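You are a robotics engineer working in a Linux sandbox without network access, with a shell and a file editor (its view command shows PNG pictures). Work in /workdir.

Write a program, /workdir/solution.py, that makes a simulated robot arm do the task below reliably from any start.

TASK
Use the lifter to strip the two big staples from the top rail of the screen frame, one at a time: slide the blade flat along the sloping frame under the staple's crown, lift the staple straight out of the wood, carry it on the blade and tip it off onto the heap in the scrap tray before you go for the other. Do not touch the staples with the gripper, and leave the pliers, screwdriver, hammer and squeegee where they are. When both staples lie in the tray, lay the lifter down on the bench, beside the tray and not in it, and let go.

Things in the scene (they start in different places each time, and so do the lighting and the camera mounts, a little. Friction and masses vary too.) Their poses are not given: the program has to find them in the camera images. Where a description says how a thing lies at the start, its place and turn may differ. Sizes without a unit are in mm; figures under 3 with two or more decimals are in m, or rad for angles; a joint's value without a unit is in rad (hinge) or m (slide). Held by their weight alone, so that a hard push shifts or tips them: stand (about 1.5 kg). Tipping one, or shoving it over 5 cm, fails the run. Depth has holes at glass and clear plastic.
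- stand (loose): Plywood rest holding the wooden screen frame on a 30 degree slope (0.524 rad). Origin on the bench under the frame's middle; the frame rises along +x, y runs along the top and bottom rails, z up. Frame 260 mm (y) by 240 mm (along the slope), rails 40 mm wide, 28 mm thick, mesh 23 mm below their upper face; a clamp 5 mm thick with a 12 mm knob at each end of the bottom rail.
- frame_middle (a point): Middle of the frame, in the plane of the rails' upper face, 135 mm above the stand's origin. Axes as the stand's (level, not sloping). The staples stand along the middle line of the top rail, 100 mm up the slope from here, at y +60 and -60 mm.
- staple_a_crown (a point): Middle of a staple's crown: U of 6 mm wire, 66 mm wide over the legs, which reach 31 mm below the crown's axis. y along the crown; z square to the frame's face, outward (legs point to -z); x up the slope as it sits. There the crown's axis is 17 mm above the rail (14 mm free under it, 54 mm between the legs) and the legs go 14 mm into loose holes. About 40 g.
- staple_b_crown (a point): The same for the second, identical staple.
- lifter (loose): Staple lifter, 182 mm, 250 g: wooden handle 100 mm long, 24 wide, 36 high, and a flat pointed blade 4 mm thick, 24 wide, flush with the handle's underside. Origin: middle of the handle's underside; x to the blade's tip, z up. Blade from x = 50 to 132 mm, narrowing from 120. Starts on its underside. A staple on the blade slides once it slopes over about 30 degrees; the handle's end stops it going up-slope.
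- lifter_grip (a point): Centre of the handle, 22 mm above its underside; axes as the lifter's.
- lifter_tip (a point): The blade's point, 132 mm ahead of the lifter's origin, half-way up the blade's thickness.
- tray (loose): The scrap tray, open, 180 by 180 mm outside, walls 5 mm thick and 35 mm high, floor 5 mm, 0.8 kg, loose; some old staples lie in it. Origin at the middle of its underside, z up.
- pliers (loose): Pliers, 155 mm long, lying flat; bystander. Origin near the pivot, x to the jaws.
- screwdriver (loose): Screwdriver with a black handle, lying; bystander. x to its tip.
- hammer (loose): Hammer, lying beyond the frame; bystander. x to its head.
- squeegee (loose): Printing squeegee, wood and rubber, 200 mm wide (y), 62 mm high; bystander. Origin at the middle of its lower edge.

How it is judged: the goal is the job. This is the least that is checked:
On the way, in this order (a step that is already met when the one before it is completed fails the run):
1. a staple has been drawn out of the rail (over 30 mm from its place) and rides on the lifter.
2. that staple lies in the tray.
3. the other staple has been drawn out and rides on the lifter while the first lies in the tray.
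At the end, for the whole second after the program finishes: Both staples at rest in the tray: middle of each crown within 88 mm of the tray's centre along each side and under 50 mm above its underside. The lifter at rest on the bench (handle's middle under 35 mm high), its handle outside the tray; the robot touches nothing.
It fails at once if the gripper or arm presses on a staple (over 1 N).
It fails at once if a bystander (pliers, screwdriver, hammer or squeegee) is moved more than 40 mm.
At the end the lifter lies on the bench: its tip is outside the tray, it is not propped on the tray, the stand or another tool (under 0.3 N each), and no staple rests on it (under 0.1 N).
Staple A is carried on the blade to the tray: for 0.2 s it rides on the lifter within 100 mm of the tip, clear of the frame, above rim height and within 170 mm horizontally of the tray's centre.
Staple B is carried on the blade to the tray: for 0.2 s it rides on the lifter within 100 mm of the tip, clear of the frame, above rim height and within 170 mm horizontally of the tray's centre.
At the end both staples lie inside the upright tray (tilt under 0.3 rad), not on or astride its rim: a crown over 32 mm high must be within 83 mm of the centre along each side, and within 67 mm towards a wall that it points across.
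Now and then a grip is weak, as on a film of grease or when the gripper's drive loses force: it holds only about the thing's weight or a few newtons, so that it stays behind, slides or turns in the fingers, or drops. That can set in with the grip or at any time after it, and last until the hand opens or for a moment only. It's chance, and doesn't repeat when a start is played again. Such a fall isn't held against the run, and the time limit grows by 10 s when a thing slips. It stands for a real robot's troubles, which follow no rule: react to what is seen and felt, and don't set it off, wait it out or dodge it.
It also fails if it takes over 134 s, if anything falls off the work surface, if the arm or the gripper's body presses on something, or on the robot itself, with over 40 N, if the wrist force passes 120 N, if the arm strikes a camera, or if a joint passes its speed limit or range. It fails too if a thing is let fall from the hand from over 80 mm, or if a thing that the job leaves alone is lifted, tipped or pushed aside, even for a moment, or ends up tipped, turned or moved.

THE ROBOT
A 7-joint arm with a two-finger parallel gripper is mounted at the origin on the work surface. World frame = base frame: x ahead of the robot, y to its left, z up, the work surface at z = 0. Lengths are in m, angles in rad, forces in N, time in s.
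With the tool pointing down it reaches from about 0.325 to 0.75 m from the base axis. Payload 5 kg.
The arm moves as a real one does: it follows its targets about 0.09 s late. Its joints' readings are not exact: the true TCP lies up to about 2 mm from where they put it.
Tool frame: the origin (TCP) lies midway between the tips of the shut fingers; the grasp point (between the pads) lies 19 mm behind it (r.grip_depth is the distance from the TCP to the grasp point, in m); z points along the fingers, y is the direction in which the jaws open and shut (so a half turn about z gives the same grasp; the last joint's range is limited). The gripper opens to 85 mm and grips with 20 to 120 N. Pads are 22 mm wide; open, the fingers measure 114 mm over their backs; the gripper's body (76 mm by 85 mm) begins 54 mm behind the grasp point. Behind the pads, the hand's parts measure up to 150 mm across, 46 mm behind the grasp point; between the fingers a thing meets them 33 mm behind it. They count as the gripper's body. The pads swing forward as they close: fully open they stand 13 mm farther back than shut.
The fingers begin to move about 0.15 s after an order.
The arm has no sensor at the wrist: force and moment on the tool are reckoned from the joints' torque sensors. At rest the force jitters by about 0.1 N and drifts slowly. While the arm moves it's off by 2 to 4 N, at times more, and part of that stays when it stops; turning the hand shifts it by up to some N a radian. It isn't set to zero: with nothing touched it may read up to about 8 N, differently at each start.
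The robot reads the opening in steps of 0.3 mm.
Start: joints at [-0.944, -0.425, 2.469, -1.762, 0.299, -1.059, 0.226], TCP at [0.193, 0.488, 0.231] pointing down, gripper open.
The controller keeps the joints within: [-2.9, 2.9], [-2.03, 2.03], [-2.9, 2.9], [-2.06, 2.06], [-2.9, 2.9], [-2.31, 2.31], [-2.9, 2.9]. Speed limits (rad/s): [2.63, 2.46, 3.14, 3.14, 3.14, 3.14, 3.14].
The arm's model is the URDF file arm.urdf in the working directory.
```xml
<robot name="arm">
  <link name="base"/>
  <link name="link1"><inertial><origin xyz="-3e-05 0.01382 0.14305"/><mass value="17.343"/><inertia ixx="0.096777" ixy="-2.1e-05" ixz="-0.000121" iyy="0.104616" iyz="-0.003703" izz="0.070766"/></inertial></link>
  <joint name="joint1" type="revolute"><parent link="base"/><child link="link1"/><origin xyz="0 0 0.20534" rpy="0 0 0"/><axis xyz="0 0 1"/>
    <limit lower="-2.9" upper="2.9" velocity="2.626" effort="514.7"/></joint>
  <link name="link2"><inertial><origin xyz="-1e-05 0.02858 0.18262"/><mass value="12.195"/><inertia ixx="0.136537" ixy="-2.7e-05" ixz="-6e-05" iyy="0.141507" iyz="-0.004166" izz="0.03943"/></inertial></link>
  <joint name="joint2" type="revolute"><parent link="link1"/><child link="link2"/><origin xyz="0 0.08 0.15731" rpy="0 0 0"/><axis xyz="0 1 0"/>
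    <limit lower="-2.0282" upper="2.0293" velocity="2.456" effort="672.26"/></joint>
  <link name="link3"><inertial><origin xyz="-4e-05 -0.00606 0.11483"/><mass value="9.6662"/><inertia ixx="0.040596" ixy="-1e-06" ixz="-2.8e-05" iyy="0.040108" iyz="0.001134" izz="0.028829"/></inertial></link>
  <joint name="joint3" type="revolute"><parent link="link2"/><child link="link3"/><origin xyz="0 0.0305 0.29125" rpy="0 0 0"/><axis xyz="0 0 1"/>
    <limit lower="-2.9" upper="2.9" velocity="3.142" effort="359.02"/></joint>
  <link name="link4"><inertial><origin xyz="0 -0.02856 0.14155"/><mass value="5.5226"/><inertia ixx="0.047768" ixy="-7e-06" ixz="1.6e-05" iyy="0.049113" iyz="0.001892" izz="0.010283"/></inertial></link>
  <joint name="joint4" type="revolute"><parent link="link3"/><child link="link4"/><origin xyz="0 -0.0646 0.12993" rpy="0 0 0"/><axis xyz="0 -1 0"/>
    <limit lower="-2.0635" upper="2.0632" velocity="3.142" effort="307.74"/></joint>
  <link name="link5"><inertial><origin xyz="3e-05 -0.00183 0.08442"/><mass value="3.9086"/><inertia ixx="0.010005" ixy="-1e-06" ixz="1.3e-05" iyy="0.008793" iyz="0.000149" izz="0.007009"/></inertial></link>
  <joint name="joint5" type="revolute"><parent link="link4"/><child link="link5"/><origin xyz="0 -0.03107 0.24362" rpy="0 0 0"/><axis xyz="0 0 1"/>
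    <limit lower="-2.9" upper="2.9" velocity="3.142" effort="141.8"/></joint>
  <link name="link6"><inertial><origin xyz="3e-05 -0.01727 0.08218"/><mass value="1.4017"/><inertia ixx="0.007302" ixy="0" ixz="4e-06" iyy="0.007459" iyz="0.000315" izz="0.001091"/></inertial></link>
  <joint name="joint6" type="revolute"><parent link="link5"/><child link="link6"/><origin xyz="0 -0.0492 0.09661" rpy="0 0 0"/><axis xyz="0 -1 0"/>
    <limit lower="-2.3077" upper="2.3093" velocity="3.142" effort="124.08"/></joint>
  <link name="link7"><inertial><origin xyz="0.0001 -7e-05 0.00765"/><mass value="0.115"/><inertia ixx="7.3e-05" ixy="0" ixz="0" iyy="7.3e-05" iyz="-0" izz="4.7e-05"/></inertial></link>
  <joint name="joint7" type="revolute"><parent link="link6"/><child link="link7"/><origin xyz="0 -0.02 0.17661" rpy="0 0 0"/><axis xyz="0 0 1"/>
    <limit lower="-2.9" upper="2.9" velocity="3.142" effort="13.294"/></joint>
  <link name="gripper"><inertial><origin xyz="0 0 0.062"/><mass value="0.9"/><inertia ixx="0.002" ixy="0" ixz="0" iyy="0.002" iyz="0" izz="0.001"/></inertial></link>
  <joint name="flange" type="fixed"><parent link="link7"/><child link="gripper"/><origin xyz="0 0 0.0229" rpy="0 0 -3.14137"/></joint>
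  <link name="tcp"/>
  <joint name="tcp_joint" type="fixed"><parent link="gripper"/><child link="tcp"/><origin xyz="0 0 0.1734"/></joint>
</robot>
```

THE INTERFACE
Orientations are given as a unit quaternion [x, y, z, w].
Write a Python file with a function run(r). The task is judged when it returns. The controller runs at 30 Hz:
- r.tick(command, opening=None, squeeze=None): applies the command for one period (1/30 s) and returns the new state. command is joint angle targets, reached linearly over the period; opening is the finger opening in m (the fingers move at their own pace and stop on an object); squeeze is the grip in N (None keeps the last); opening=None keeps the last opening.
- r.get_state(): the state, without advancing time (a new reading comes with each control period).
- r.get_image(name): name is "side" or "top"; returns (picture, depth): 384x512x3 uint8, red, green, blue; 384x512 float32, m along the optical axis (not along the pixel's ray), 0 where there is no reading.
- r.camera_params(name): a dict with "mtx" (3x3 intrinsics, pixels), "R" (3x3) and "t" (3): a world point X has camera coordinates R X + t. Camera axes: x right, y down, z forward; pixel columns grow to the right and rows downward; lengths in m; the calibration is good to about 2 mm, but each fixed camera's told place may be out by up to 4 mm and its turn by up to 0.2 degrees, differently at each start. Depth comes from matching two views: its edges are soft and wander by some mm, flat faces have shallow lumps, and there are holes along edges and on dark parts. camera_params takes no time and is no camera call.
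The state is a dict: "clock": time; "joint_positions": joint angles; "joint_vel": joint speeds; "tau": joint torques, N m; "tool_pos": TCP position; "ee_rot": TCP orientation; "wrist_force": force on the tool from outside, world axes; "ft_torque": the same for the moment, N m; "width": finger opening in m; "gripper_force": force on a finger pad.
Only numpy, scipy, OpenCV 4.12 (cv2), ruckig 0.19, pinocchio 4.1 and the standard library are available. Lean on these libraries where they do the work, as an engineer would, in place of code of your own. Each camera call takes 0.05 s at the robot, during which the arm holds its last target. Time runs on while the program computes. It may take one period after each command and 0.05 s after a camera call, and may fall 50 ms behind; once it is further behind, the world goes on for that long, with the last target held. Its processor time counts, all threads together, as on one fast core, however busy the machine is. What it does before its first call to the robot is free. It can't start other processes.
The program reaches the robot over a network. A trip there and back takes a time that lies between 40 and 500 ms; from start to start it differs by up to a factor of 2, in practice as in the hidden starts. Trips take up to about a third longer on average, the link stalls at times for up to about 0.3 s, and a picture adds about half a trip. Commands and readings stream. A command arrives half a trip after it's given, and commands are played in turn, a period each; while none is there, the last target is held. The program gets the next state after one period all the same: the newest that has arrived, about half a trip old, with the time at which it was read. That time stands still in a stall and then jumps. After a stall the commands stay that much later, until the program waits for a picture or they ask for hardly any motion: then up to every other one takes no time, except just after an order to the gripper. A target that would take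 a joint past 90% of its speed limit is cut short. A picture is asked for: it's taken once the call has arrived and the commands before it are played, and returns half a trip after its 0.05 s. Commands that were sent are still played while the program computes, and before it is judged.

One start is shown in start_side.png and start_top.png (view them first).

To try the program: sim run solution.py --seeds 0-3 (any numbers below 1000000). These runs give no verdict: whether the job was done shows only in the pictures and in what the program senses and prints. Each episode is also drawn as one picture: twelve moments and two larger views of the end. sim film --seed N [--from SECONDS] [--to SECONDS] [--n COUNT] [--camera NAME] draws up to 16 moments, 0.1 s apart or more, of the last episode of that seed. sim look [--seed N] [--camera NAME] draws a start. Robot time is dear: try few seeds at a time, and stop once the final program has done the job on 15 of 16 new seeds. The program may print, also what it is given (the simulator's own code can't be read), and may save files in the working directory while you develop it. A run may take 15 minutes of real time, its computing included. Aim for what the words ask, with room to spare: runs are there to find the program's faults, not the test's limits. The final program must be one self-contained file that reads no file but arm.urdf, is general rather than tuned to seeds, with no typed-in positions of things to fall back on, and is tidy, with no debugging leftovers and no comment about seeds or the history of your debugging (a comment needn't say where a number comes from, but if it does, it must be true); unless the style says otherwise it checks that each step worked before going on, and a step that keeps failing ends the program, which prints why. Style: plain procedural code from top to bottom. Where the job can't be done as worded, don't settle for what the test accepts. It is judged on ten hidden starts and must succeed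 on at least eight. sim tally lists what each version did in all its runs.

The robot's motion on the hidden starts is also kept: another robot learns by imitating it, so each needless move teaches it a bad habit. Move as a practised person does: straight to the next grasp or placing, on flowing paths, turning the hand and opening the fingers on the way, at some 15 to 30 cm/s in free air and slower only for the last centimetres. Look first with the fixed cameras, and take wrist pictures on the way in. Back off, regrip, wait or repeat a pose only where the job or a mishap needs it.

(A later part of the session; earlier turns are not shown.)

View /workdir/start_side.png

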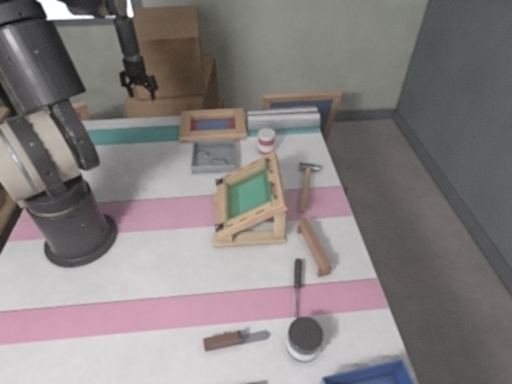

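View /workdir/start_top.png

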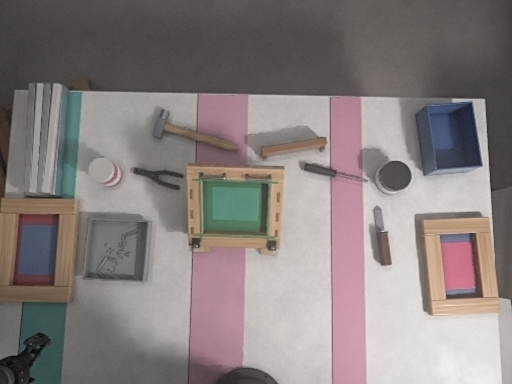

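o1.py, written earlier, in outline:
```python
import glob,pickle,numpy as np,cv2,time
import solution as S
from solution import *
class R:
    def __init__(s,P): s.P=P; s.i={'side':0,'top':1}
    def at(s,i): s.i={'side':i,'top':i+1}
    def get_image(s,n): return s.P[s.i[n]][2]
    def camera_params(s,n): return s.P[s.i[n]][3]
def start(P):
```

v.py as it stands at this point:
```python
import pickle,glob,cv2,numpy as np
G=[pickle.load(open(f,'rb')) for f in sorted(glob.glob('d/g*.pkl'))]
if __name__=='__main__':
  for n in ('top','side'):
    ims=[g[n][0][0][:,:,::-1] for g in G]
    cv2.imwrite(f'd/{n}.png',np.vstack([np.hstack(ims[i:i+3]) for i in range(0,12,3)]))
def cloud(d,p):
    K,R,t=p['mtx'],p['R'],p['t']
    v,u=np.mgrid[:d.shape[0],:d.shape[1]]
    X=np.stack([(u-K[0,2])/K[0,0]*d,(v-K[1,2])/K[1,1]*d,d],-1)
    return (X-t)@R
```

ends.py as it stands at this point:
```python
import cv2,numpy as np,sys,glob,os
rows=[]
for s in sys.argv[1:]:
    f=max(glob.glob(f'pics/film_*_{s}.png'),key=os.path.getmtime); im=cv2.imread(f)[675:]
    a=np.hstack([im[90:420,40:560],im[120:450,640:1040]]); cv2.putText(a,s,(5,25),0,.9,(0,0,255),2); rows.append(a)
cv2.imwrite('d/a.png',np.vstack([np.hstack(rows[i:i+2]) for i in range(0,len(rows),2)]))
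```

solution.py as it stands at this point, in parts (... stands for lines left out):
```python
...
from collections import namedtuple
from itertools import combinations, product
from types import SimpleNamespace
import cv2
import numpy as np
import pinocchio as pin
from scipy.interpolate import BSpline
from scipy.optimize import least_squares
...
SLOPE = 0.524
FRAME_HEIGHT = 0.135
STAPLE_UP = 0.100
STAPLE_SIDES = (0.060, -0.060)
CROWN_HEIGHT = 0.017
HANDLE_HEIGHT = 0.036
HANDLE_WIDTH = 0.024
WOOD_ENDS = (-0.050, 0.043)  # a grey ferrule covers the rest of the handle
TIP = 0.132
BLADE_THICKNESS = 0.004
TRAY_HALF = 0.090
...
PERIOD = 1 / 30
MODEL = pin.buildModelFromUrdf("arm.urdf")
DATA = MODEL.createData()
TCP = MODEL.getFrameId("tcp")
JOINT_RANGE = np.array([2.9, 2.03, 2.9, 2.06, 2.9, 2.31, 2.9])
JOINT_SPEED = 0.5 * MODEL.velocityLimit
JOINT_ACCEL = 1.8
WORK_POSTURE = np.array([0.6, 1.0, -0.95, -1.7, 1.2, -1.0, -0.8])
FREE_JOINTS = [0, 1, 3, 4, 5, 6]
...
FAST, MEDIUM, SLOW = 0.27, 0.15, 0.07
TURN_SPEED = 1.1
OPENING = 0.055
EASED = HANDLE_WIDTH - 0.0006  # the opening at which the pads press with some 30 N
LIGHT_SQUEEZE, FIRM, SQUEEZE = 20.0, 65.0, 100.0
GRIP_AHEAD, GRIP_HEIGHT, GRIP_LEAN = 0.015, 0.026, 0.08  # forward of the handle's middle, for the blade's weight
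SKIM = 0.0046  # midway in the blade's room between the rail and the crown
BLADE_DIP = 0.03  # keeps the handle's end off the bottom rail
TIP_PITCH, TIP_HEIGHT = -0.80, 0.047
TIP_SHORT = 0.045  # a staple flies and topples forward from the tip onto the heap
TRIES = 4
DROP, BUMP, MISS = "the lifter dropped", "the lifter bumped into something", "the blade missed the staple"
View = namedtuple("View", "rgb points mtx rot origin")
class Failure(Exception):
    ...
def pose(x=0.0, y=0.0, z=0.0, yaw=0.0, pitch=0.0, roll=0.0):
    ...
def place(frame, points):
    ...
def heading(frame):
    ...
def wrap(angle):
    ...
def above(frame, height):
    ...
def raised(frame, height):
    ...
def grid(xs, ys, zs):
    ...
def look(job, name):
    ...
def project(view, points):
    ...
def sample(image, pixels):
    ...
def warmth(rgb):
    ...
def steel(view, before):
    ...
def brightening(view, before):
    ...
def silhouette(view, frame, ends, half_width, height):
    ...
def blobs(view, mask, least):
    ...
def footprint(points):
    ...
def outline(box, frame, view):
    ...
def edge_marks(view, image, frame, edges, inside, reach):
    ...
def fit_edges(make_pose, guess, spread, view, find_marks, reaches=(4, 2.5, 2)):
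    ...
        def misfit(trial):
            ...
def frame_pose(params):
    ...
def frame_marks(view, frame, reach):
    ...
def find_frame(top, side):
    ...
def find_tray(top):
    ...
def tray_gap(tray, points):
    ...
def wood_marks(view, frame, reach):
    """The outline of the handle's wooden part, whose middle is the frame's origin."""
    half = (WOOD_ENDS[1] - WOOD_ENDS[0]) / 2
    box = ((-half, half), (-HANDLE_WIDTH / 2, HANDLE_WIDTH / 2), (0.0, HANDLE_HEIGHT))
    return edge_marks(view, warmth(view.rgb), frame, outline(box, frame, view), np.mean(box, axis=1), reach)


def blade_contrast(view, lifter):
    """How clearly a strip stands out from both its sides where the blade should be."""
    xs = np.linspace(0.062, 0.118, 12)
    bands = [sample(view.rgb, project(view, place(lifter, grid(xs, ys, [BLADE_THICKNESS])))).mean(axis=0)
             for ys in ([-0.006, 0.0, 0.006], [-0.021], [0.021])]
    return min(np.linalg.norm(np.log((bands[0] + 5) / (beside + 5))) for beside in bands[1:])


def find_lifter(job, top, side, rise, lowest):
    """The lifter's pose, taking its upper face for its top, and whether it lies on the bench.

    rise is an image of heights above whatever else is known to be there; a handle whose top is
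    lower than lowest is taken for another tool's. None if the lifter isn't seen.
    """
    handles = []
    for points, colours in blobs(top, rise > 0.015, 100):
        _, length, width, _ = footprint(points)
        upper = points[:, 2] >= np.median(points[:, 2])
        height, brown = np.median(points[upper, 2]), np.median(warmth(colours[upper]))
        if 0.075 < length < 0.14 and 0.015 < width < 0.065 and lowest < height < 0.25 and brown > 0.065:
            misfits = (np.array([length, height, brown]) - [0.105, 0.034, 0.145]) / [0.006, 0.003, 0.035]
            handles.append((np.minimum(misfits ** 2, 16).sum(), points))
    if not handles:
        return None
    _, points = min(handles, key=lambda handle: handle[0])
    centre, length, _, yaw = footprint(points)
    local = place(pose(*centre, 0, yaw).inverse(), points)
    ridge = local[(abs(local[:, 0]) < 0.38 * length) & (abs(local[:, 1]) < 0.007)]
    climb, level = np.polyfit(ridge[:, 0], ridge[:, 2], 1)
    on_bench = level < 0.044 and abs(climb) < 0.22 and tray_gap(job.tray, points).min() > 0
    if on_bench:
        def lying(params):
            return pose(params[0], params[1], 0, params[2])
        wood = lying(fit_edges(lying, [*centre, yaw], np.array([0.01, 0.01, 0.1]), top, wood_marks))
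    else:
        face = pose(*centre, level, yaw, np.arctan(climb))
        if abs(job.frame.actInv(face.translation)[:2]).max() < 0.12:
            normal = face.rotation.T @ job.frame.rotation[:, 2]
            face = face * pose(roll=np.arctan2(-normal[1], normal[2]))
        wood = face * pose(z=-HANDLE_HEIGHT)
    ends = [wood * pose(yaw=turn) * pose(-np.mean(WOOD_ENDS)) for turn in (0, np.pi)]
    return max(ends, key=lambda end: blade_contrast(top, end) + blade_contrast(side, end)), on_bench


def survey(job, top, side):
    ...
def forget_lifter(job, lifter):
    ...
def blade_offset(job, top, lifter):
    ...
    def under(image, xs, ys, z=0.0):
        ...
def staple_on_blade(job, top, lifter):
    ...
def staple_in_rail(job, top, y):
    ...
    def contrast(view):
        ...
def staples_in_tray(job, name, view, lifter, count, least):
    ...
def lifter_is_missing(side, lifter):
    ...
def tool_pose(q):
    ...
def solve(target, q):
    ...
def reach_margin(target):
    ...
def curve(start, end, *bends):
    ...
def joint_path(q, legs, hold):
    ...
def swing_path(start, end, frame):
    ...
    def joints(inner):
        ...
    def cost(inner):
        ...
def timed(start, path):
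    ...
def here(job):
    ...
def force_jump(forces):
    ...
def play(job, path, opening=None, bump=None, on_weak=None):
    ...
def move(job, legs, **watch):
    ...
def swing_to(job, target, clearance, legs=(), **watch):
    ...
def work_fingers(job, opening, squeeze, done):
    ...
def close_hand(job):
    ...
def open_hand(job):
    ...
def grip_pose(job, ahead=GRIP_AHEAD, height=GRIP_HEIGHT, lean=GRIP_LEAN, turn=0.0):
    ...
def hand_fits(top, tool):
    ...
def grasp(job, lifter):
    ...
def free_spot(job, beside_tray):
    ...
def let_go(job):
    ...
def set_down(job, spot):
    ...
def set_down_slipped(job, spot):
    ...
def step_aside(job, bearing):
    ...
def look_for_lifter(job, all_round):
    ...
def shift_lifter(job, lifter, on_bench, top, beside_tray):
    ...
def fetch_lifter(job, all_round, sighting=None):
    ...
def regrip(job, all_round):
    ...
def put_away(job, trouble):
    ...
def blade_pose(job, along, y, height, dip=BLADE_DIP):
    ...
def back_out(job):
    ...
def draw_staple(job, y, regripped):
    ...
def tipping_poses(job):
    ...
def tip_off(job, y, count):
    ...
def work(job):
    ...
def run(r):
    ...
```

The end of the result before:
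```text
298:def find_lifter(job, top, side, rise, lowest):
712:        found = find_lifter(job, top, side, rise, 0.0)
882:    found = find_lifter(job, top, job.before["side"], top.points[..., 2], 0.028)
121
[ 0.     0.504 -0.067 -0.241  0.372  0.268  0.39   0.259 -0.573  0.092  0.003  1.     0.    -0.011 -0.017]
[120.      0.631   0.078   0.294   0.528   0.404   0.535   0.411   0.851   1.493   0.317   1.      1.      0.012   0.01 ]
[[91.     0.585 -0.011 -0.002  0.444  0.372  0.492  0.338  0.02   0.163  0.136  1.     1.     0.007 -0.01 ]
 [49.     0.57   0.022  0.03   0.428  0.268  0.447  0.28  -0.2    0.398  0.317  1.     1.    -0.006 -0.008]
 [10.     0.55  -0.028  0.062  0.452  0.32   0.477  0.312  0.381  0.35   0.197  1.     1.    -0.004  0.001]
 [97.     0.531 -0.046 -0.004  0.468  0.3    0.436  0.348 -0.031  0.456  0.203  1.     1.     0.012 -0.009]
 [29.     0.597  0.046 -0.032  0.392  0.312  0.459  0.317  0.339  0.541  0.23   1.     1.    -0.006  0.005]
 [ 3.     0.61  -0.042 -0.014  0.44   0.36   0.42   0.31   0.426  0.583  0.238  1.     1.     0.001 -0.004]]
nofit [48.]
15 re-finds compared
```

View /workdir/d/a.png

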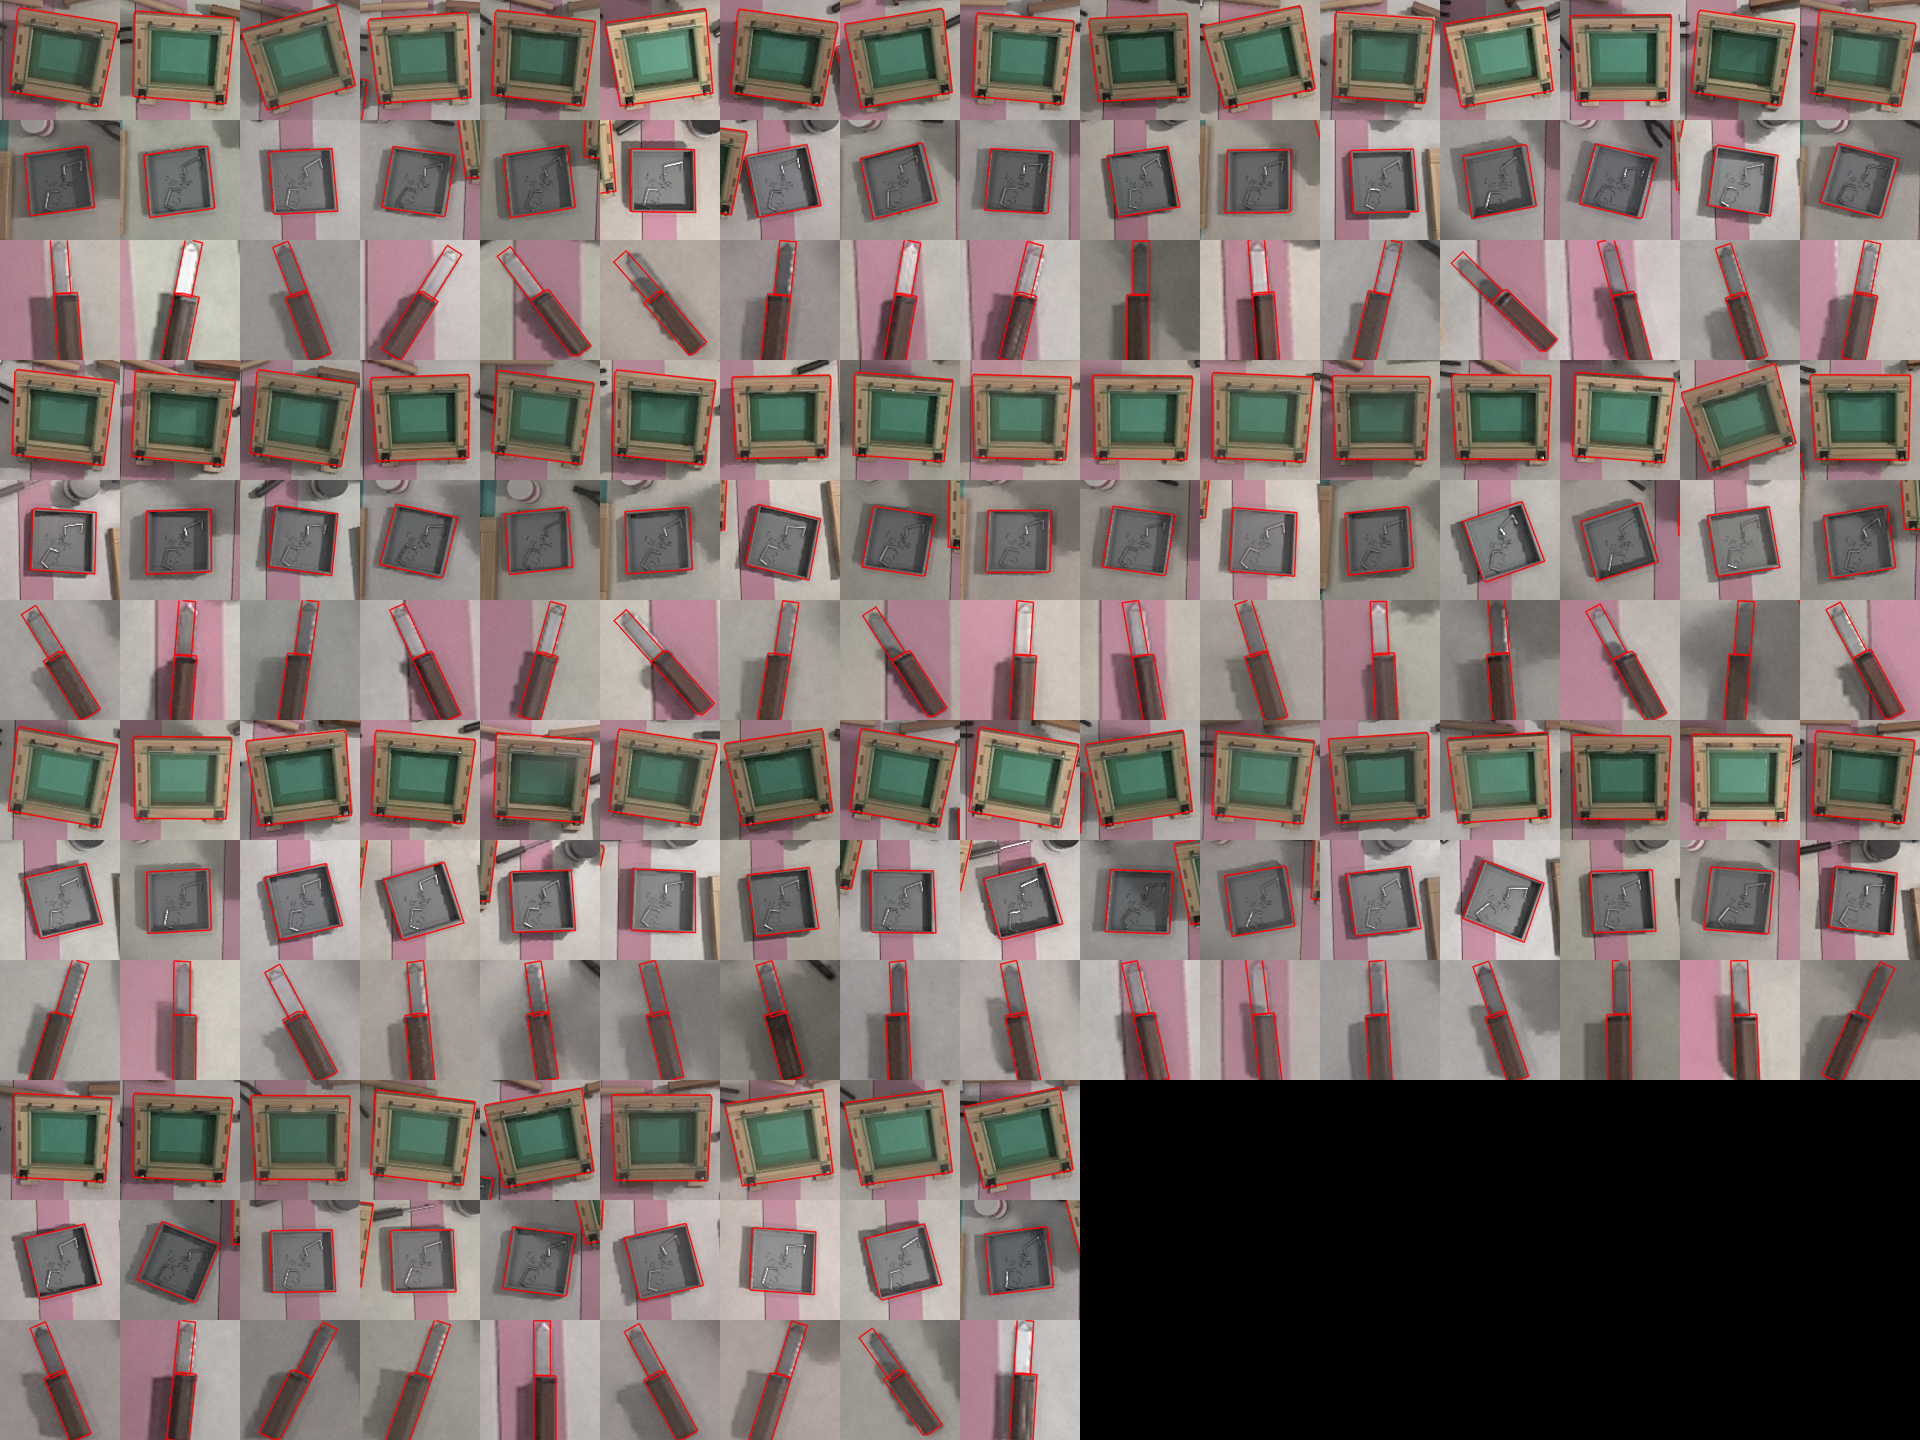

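```bash
cd /workdir && cat > o17.py <<'E'
from o1 import *
from v import G
rows=[]
for k,g in enumerate(G):
    job,L,on=start(gp(g)); job.r.at(0); top=look(job,'top'); side=look(job,'side'); row=[]
    for e in (L,L*pose(-.007,yaw=np.pi)):
        xs=np.linspace(.07,.118,12)
        H=lambda v,ys:np.nanmedian(sample(v.points[...,2],project(v,place(e,grid(xs,ys,[.004])))))
        dep=[1000*(H(v,[-.006,0,.006])-H(v,[-.03,-.024,.024,.03])) for v in (top,side)]
        # fine structure across the blade
        fs=[]
        for v in (top,side):
            ys=np.arange(-.02,.0201,.002); p=np.log(sample(v.rgb,project(v,place(e,grid(xs,ys,[.004])))).reshape(12,-1,3).mean(0)+5)
            d=np.linalg.norm(p[2:]-p[:-2],axis=1); fs.append(min(d[:8].max(),d[-8:].max()))
        row+= [blade_contrast(top,e),blade_contrast(side,e),*dep,*fs]
    rows.append(row)
a=np.array(rows); d=a[:,:6]-a[:,6:]
print('ctop cside dtop dside etop eside'); print(np.percentile(d,[0,2,5,50],axis=0)); print(d.mean(0)/d.std(0)); print(a[:,6:].std(0)); print(d[[91,49,10,97]])
for w in ([1,1,0,0,0,0],[1,1,.1,0,0,0],[1,1,.1,.1,0,0],[1,1,.2,0,0,0],[1,1,.1,0,1,0],[1,1,.15,.15,0,0]): s=d@w; print(w,np.sort(s)[:4]/np.std(a[:,6:]@w))
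E
python3 o17.py; python3 -c "
import cv2,numpy as np
rows=[]
for f in ['16_300','17_301','18_302','19_303','20_304','21_305']:
    im=cv2.imread(f'pics/part_{f}.png').astype(float); s,e=im[:,:600],im[:,600:]
    e=e*np.median(s[100:250,150:450])/np.median(e[100:250,150:450])
    d=np.clip(128+3*(e-s),0,255).astype(np.uint8)
    rows.append(cv2.resize(d[110:350,90:500],None,fx=1.6,fy=1.6))
cv2.imwrite('d/a.png',np.vstack([np.hstack(rows[:3]),np.hstack(rows[3:])]))"
```

View /workdir/d/a.png

```text
ctop cside dtop dside etop eside
[[-0.033 -0.001 -2.925    nan  0.063  0.011]
 [ 0.029  0.045 -1.786    nan  0.119  0.024]
 [ 0.04   0.061 -1.223    nan  0.133  0.043]
 [ 0.264  0.38   3.121    nan  0.28   0.176]]
[1.536 1.787 1.381   nan 2.639 2.192]
[0.032 0.026 1.378 1.391 0.009 0.007]
[[-0.033  0.061  2.957  0.297  0.223  0.099]
 [ 0.04   0.041  0.819  2.516  0.161  0.077]
 [ 0.044  0.109 -2.684  3.956  0.23   0.043]
 [ 0.075  0.178  1.815  3.275  0.19   0.156]]
[1, 1, 0, 0, 0, 0] [0.494 1.437 1.525 2.704]
[1, 1, 0.1, 0, 0, 0] [-0.749  0.556  1.058  1.386]
[1, 1, 0.1, 0.1, 0, 0] [1.432 1.807 2.121 2.656]
[1, 1, 0.2, 0, 0, 0] [-1.337 -0.72   0.164  0.365]
[1, 1, 0.1, 0, 1, 0] [0.723 1.541 2.055 2.536]
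[1, 1, 0.15, 0.15, 0, 0] [1.207 1.754 1.813 1.905]
/workdir/o17.py:8: RuntimeWarning: All-NaN slice encountered
  H=lambda v,ys:np.nanmedian(sample(v.points[...,2],project(v,place(e,grid(xs,ys,[.004])))))
```

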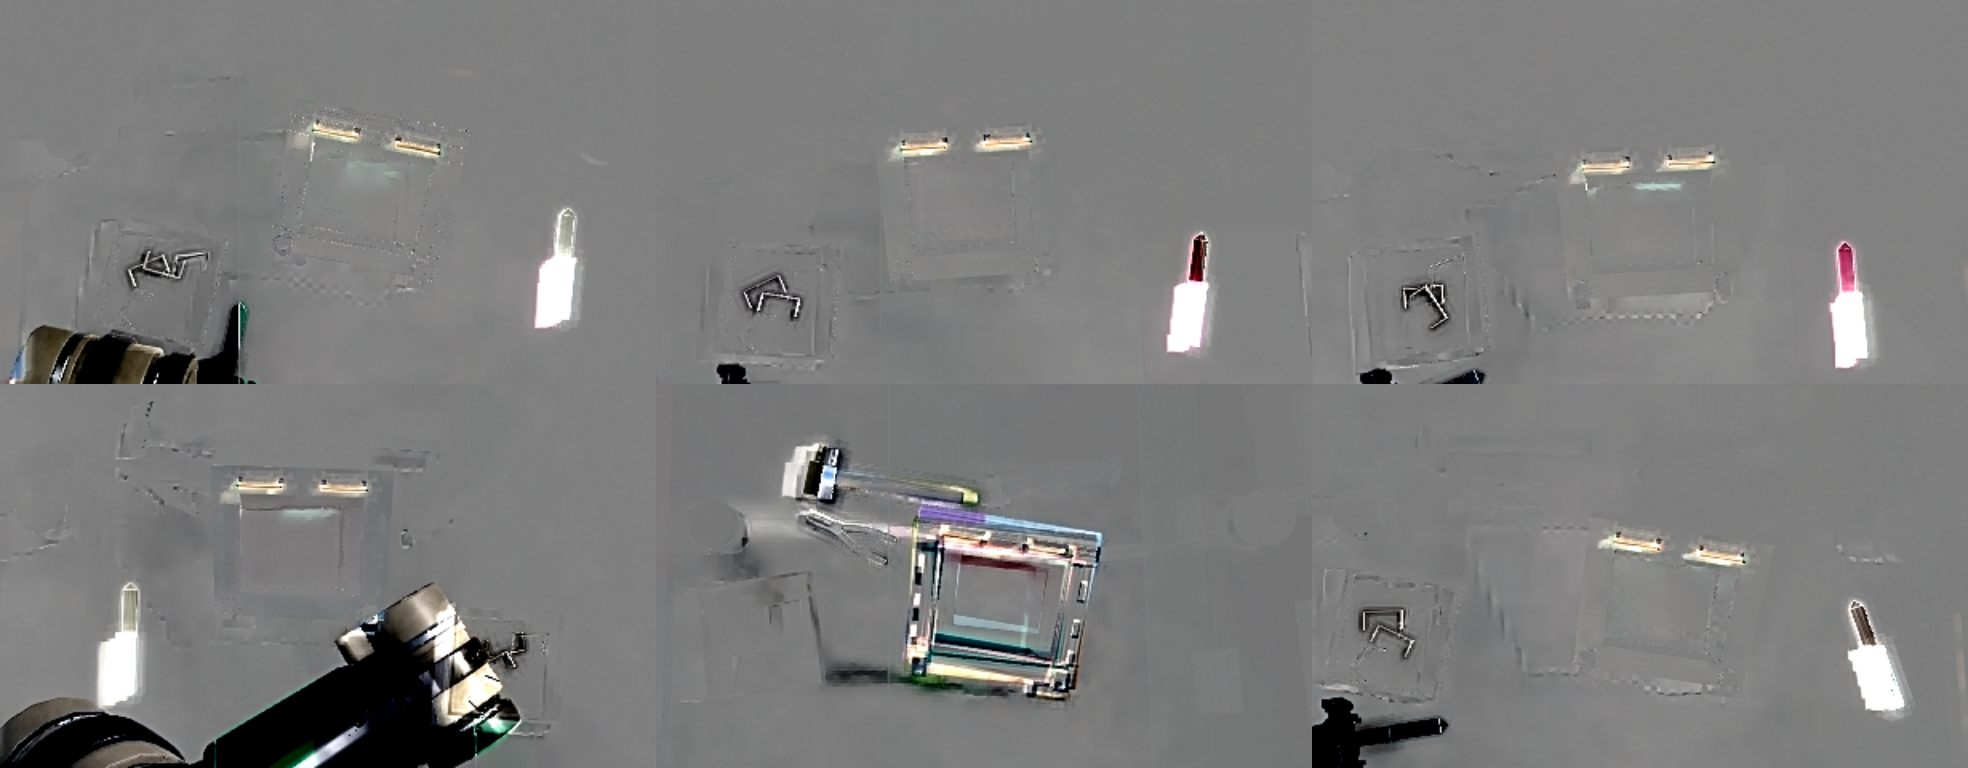

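```bash
cd /workdir && python3 - <<'E'
s=open('solution.py').read()
old=s[s.index("def blade_contrast("):s.index("def find_lifter(")]
new='''def blade_contrast(view, lifter):
    """How clearly two sharp edges show where the blade's should be."""
    strip = grid(np.linspace(0.070, 0.118, 12), np.linspace(-0.02, 0.02, 21), [BLADE_THICKNESS])
    profile = np.log(sample(view.rgb, project(view, place(lifter, strip))).reshape(12, -1, 3).mean(axis=0) + 5)
    steps = np.linalg.norm(profile[2:] - profile[:-2], axis=1)
    return min(steps[:8].max(), steps[-8:].max())


'''
open('solution.py','w').write(s.replace(old,new))
E
python3 o16.py; python3 -m pyflakes solution.py 2>&1 | head; awk 'length>120' solution.py
```

```text
121
[ 0.     0.504 -0.067 -0.241  0.372  0.268  0.39   0.259 -0.573  0.227  0.007  1.     0.    -0.011 -0.017]
[120.      0.631   0.078   0.294   0.528   0.404   0.535   0.411   0.851   0.876   0.089   1.      1.      0.012   0.01 ]
[[29.     0.597  0.046 -0.032  0.392  0.312  0.459  0.317  0.339  0.352  0.089  1.     1.    -0.006  0.005]
 [49.     0.57   0.022  0.03   0.428  0.268  0.447  0.28  -0.2    0.305  0.067  1.     1.    -0.006 -0.008]
 [ 3.     0.61  -0.042 -0.014  0.44   0.36   0.42   0.31   0.426  0.394  0.086  1.     1.     0.001 -0.004]
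 [10.     0.55  -0.028  0.062  0.452  0.32   0.477  0.312  0.381  0.345  0.073  1.     1.    -0.004  0.001]
 [85.     0.573  0.015 -0.125  0.492  0.368  0.443  0.293  0.706  0.424  0.074  1.     1.     0.002 -0.002]
 [87.     0.548  0.035 -0.05   0.464  0.324  0.508  0.298  0.58   0.377  0.056  1.     1.     0.001 -0.009]]
nofit [48.]
differs d/w16281786.pkl 4 (SE3(array([[-0.991, -0.133,  0.   ,  0.402],[ 0.133, -0.991,  0.   , -0.264],[ 0.   ,  0.   ,  1.   ,  0.   ],[ 0.   ,  0.   ,  0.   ,  1.   ]])), np.True_) (SE3(array([[ 0.991,  0.133,  0.   ,  0.409],[-0.133,  0.991,  0.   , -0.265],[ 0.   ,  0.   ,  1.   ,  0.   ],[ 0.   ,  0.   ,  0.   ,  1.   ]])), np.True_)
15 re-finds compared
```

```bash
cd /workdir && cat > o18.py <<'E'
from o1 import *
import v32
T=[]
for f in sorted(glob.glob('d/w*.pkl')):
    P=pickle.load(open(f,'rb'))['pics']
    idx=[i for i,p in enumerate(P) if p[0]=='look_for_lifter' and p[1]=='top']
    if not idx or P[0][1]!='top': continue
    job,L,_=start([P[1],P[0]])
    for i in idx:
        job.r.P=[P[i+1],P[i]]; top,side=look(job,'top'),look(job,'side'); before=job.before['top']
        rise=(top.points[...,2]-before.points[...,2])*(brightening(top,before)<-.15)
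        A=find_lifter(job,top,side,rise,0.)
        if not A: print(f,i,None); continue
        L=A[0]; print(f,i,A[1],np.array([[fn(v,e) for fn in (blade_contrast,v32.blade_contrast) for v in (top,side)] for e in (L,L*pose(-.007,yaw=np.pi))]).ravel())
        ims=[]
        for v in (top,side):
            c=project(v,L.translation).astype(int); im=np.pad(v.rgb.astype(np.uint8)[...,::-1],((60,60),(60,60),(0,0)))[c[1]:c[1]+120,c[0]:c[0]+120]; im=cv2.resize(im,None,fx=2,fy=2)
            p=((project(v,place(L,[TIP,0,0]))-c+60)*2).astype(int); cv2.circle(im,tuple(map(int,p)),4,(0,0,255)); ims.append(im)
        T.append(np.vstack(ims))
T+=[T[0]*0]*16
cv2.imwrite('d/a.png',np.vstack([np.hstack(T[:8]),np.hstack(T[8:16])]))
E
python3 o18.py
```

View /workdir/d/a.png

```text
d/w15844199.pkl 2 True [0.115 0.009 0.054 0.016 0.01  0.004 0.013 0.009]
d/w15844199.pkl 4 True [0.043 0.016 0.085 0.041 0.012 0.006 0.006 0.017]
d/w15879540.pkl 8 True [0.101 0.091 0.375 0.471 0.062 0.051 0.116 0.22 ]
d/w16207008.pkl 2 True [0.194 0.03  0.094 0.019 0.008 0.002 0.012 0.006]
d/w16207008.pkl 4 True [0.193 0.025 0.122 0.045 0.004 0.005 0.009 0.009]
d/w16207008.pkl 6 True [0.163 0.086 0.126 0.143 0.006 0.005 0.019 0.018]
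d/w16281786.pkl 4 True [0.315 0.048 0.119 0.061 0.147 0.051 0.072 0.126]
d/w16361572.pkl 3 True [0.425 0.102 0.055 0.303 0.008 0.012 0.147 0.063]
d/w16447470.pkl 2 True [0.355 0.054 0.314 0.102 0.012 0.011 0.013 0.013]
d/w16657269.pkl 3 False [0.807 0.154 1.111 0.25  0.035 0.004 0.071 0.023]
d/w16657269.pkl 5 True [0.477 0.083 0.258 0.133 0.008 0.006 0.018 0.021]
d/w16773056.pkl 2 False [0.187 0.139 0.271 0.414 0.138 0.052 0.105 0.071]
d/w16773056.pkl 4 True [0.228 0.235 0.481 0.533 0.006 0.008 0.047 0.041]
d/w16773056.pkl 6 True [0.399 0.255 0.636 0.612 0.013 0.007 0.029 0.027]
d/w17071136.pkl 9 True [0.385 0.414 0.26  0.466 0.099 0.021 0.228 0.024]
```

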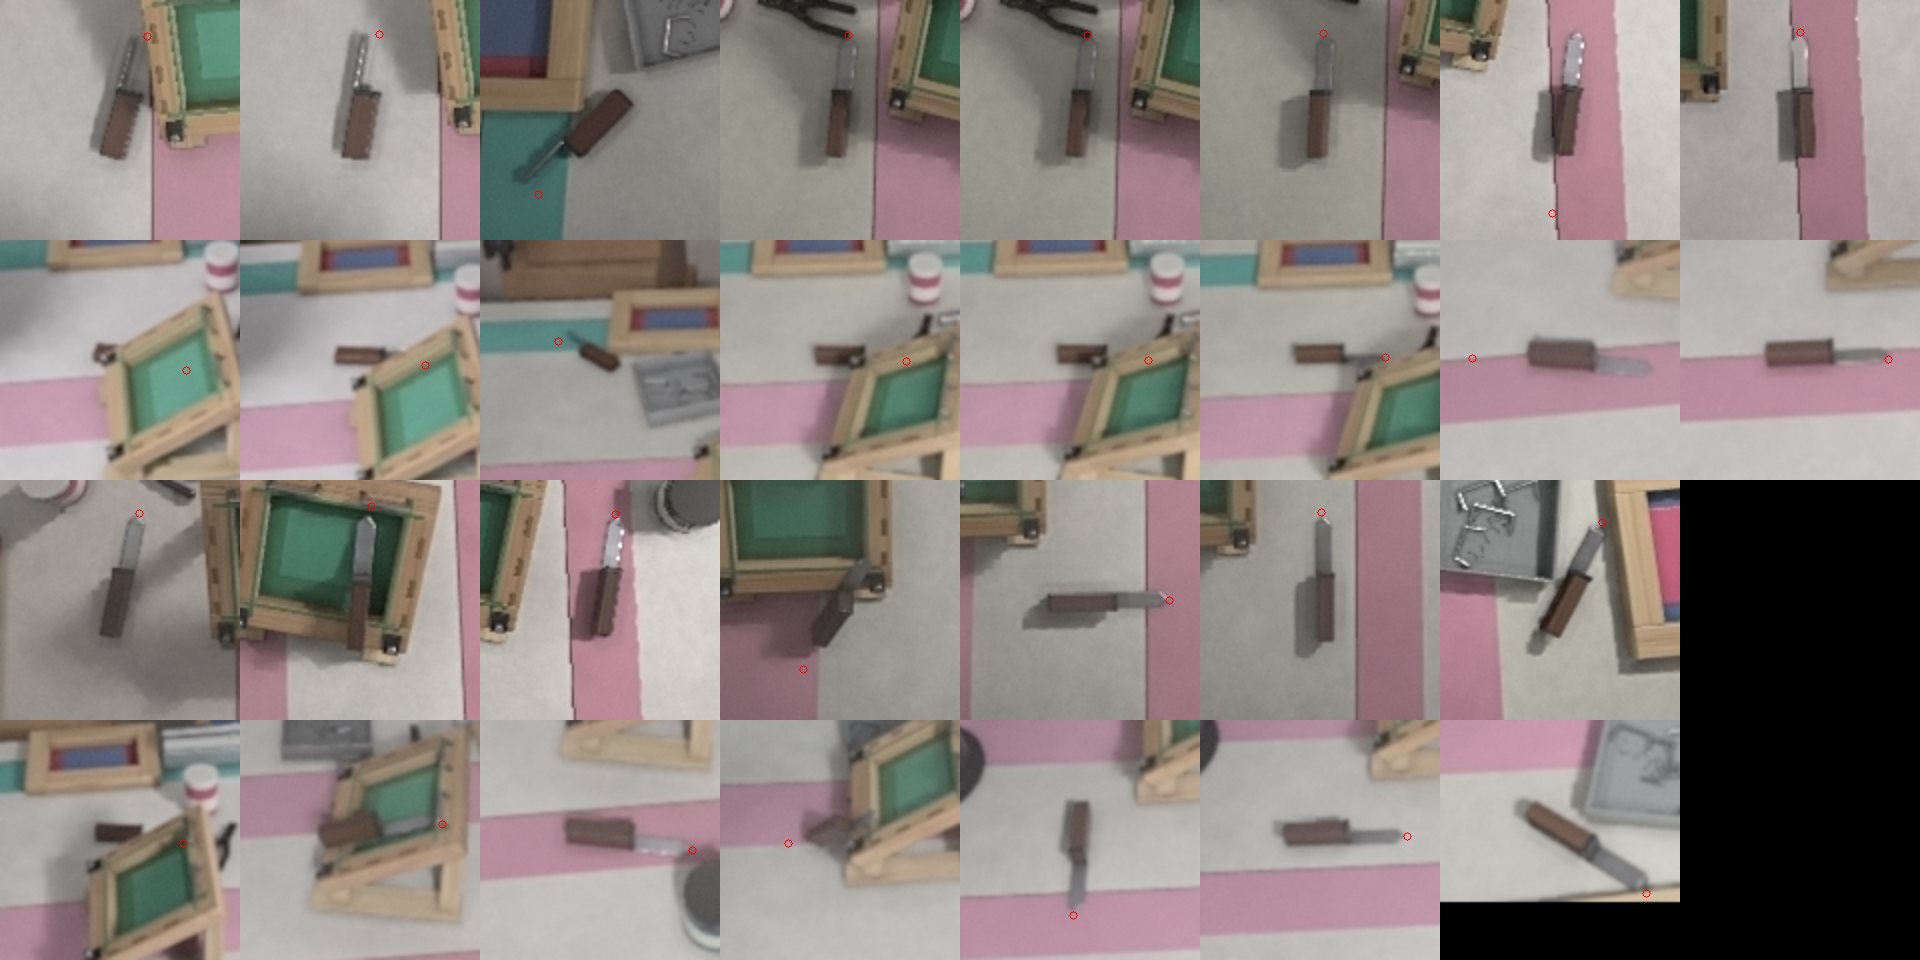

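```bash
cd /workdir && cat > o19.py <<'E'
from o1 import *
import v32
from v import G
C=[]
for g in G:
    job,L,on=start(gp(g)); job.r.at(0); C.append((look(job,'top'),look(job,'side'),L))
for f in sorted(glob.glob('d/w*.pkl')):
    P=pickle.load(open(f,'rb'))['pics']
    idx=[i for i,p in enumerate(P) if p[0]=='look_for_lifter' and p[1]=='top']
    if not idx or P[0][1]!='top': continue
    job,L,_=start([P[1],P[0]])
    for i in idx:
        job.r.P=[P[i+1],P[i]]; top,side=look(job,'top'),look(job,'side'); before=job.before['top']
        rise=(top.points[...,2]-before.points[...,2])*(brightening(top,before)<-.15)
        C.append((top,side,v32.find_lifter(job,top,side,rise)[0]))
def mk(seg,w):
    def f(view,lifter):
        strip = grid(np.linspace(0.070, 0.118, 12), np.linspace(-0.02, 0.02, 21), [BLADE_THICKNESS])
        p = np.log(sample(view.rgb, project(view, place(lifter, strip))).reshape(seg,12//seg, -1, 3).mean(axis=1) + 5)
        s = np.linalg.norm(p[:,2:] - p[:,:-2], axis=2)
        return np.minimum(s[:,:w].max(1), s[:,-w:].max(1)).mean()
    return f
for seg,w in ((1,8),(1,7),(1,6),(3,8),(3,7),(3,6),(6,7),(6,6),(12,6)):
    f=mk(seg,w); a=np.array([[f(t,e)+f(s,e) for e in (L,L*pose(-.007,yaw=np.pi))] for t,s,L in C]); r=a[:,0]/a[:,1]
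    print(seg,w,np.sort(r[:121])[:3],r[121:].round(1))
E
python3 o19.py
```

```text
1 8 [3.97  4.569 4.581] [ 8.9  3.3  1.7 24.  26.6 22.4  0.5 26.3 18.  24.6 39.   1.7 32.5 31.9  6.7]
1 7 [4.624 5.295 5.987] [ 7.7  3.3  2.3 24.  26.1 27.3  1.1 31.7 17.6 23.3 39.   1.4 32.5 31.9  6.9]
1 6 [6.053 6.556 7.246] [ 7.7  3.3  2.6 24.  25.8 27.3  4.9 34.7 21.2 22.1 39.   0.8 32.5 31.9  6.1]
3 8 [3.873 6.458 6.732] [14.6  3.7  1.5 14.1 11.5 13.9  1.3 18.9 13.1 21.6 25.   1.3 18.8 24.7  6.6]
3 7 [6.124 7.998 9.236] [14.6  3.5  1.6 14.8 11.5 13.9  3.2 21.1 13.4 20.6 25.3  1.  18.9 26.7  7.1]
3 6 [ 8.352  8.397 10.112] [15.1  4.   2.1 15.9 12.  13.9  5.4 21.9 16.1 19.7 25.5  0.9 18.9 27.9  5.9]
6 7 [5.287 5.838 6.876] [14.2  3.1  1.4 11.3  9.1 10.9  3.7 13.  13.  19.7 19.3  1.  13.5 25.8  7.2]
6 6 [6.386 6.876 7.161] [14.2  3.2  1.5 12.1  9.4 11.   5.1 13.3 14.2 20.5 19.9  1.  13.5 27.1  7.4]
12 6 [4.909 6.06  6.233] [11.9  3.   1.4  8.3  7.3 11.   5.2 10.6 11.2 17.  14.9  1.  11.6 20.2  7.3]
```

```bash
cd /workdir && python3 - <<'E'
s=open('solution.py').read()
old=s[s.index("def blade_contrast("):s.index("def find_lifter(")]
new='''def blade_contrast(view, lifter):
    """How clearly two sharp edges show side by side, on three stretches of where the blade should be."""
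    strip = grid(np.linspace(0.070, 0.118, 12), np.linspace(-0.02, 0.02, 21), [BLADE_THICKNESS])
    colours = sample(view.rgb, project(view, place(lifter, strip))).reshape(3, 4, -1, 3)
    profiles = np.log(colours.mean(axis=1) + 5)
    steps = np.linalg.norm(profiles[:, 2:] - profiles[:, :-2], axis=2)
    return np.minimum(steps[:, :6].max(axis=1), steps[:, -6:].max(axis=1)).mean()


'''
open('solution.py','w').write(s.replace(old,new))
E
python3 o16.py | cut -c1-200 | grep -v "^ \["; sim run solution.py --seeds 304,500-506 --film | grep -v drawn; sim tally | tail -1; python3 ends.py 304 500 501 502 503 504 505 506
```

View /workdir/d/a.png

```text
121
[ 0.     0.504 -0.067 -0.241  0.372  0.268  0.39   0.259 -0.573  0.223  0.012  1.     0.    -0.011 -0.017]
[120.      0.631   0.078   0.294   0.528   0.404   0.535   0.411   0.851   0.8     0.04    1.      1.      0.012   0.01 ]
[[ 48.      0.548   0.061  -0.025   0.46    0.4     0.499   0.262  -0.228   0.226   0.027   1.      0.      0.002   0.01 ]
nofit [48.]
differs d/w16773056.pkl 2 (SE3(array([[ 0.801,  0.446, -0.398,  0.391],[-0.4  ,  0.895,  0.199, -0.028],[ 0.445,  0.   ,  0.896,  0.044],[ 0.   ,  0.   ,  0.   ,  1.   ]])), np.False_) (SE3(array([[-0
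15 re-finds compared
seed 304: ran (36.74 s, 0.18 s of it while the program computed)
  peaks (forces smoothed over 0.04 s; joint_speed as a share of its limit): {'wrist_N': 25.52, 'joint_speed': 0.4}
  printed:
    The grip is weak.
    Both staples lie in the tray and the lifter lies beside it.
seed 500: ran (30.96 s, 0.17 s of it while the program computed)
  peaks (forces smoothed over 0.04 s; joint_speed as a share of its limit): {'wrist_N': 37.31, 'joint_speed': 0.43}
  printed:
    Both staples lie in the tray and the lifter lies beside it.
seed 501: ran (30.55 s, 0.17 s of it while the program computed)
  peaks (forces smoothed over 0.04 s; joint_speed as a share of its limit): {'wrist_N': 26.31, 'joint_speed': 0.56}
  printed:
    Both staples lie in the tray and the lifter lies beside it.
seed 502: ran (32.85 s, 0.17 s of it while the program computed)
  peaks (forces smoothed over 0.04 s; joint_speed as a share of its limit): {'wrist_N': 6.84, 'joint_speed': 0.45}
  printed:
    Both staples lie in the tray and the lifter lies beside it.
seed 503: ran (41.38 s, 0.17 s of it while the program computed)
  peaks (forces smoothed over 0.04 s; joint_speed as a share of its limit): {'wrist_N': 26.96, 'joint_speed': 0.47}
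  printed:
    Staple 1: the grip weakened.
    Both staples lie in the tray and the lifter lies beside it.
seed 504: ran (33.12 s, 0.17 s of it while the program computed)
  peaks (forces smoothed over 0.04 s; joint_speed as a share of its limit): {'wrist_N': 36.81, 'joint_speed': 0.4}
  printed:
    Both staples lie in the tray and the lifter lies beside it.
seed 505: ran (44.62 s, 0.18 s of it while the program computed)
  peaks (forces smoothed over 0.04 s; joint_speed as a share of its limit): {'wrist_N': 31.16, 'joint_speed': 0.42}
  printed:
    Staple 1: the lifter has shifted in the fingers.
    Both staples lie in the tray and the lifter lies beside it.
seed 506: ran (34.79 s, 0.18 s of it while the program computed)
  peaks (forces smoothed over 0.04 s; joint_speed as a share of its limit): {'wrist_N': 25.43, 'joint_speed': 0.41}
  printed:
    The grip is weak.
    Both staples lie in the tray and the lifter lies beside it.
8 run
version 33, solution.py as it stands: 8 runs, on seeds 304,500-506; peak wrist force 37 N, highest fall 32 mm, largest shift of a thing to be left alone 2 mm
```

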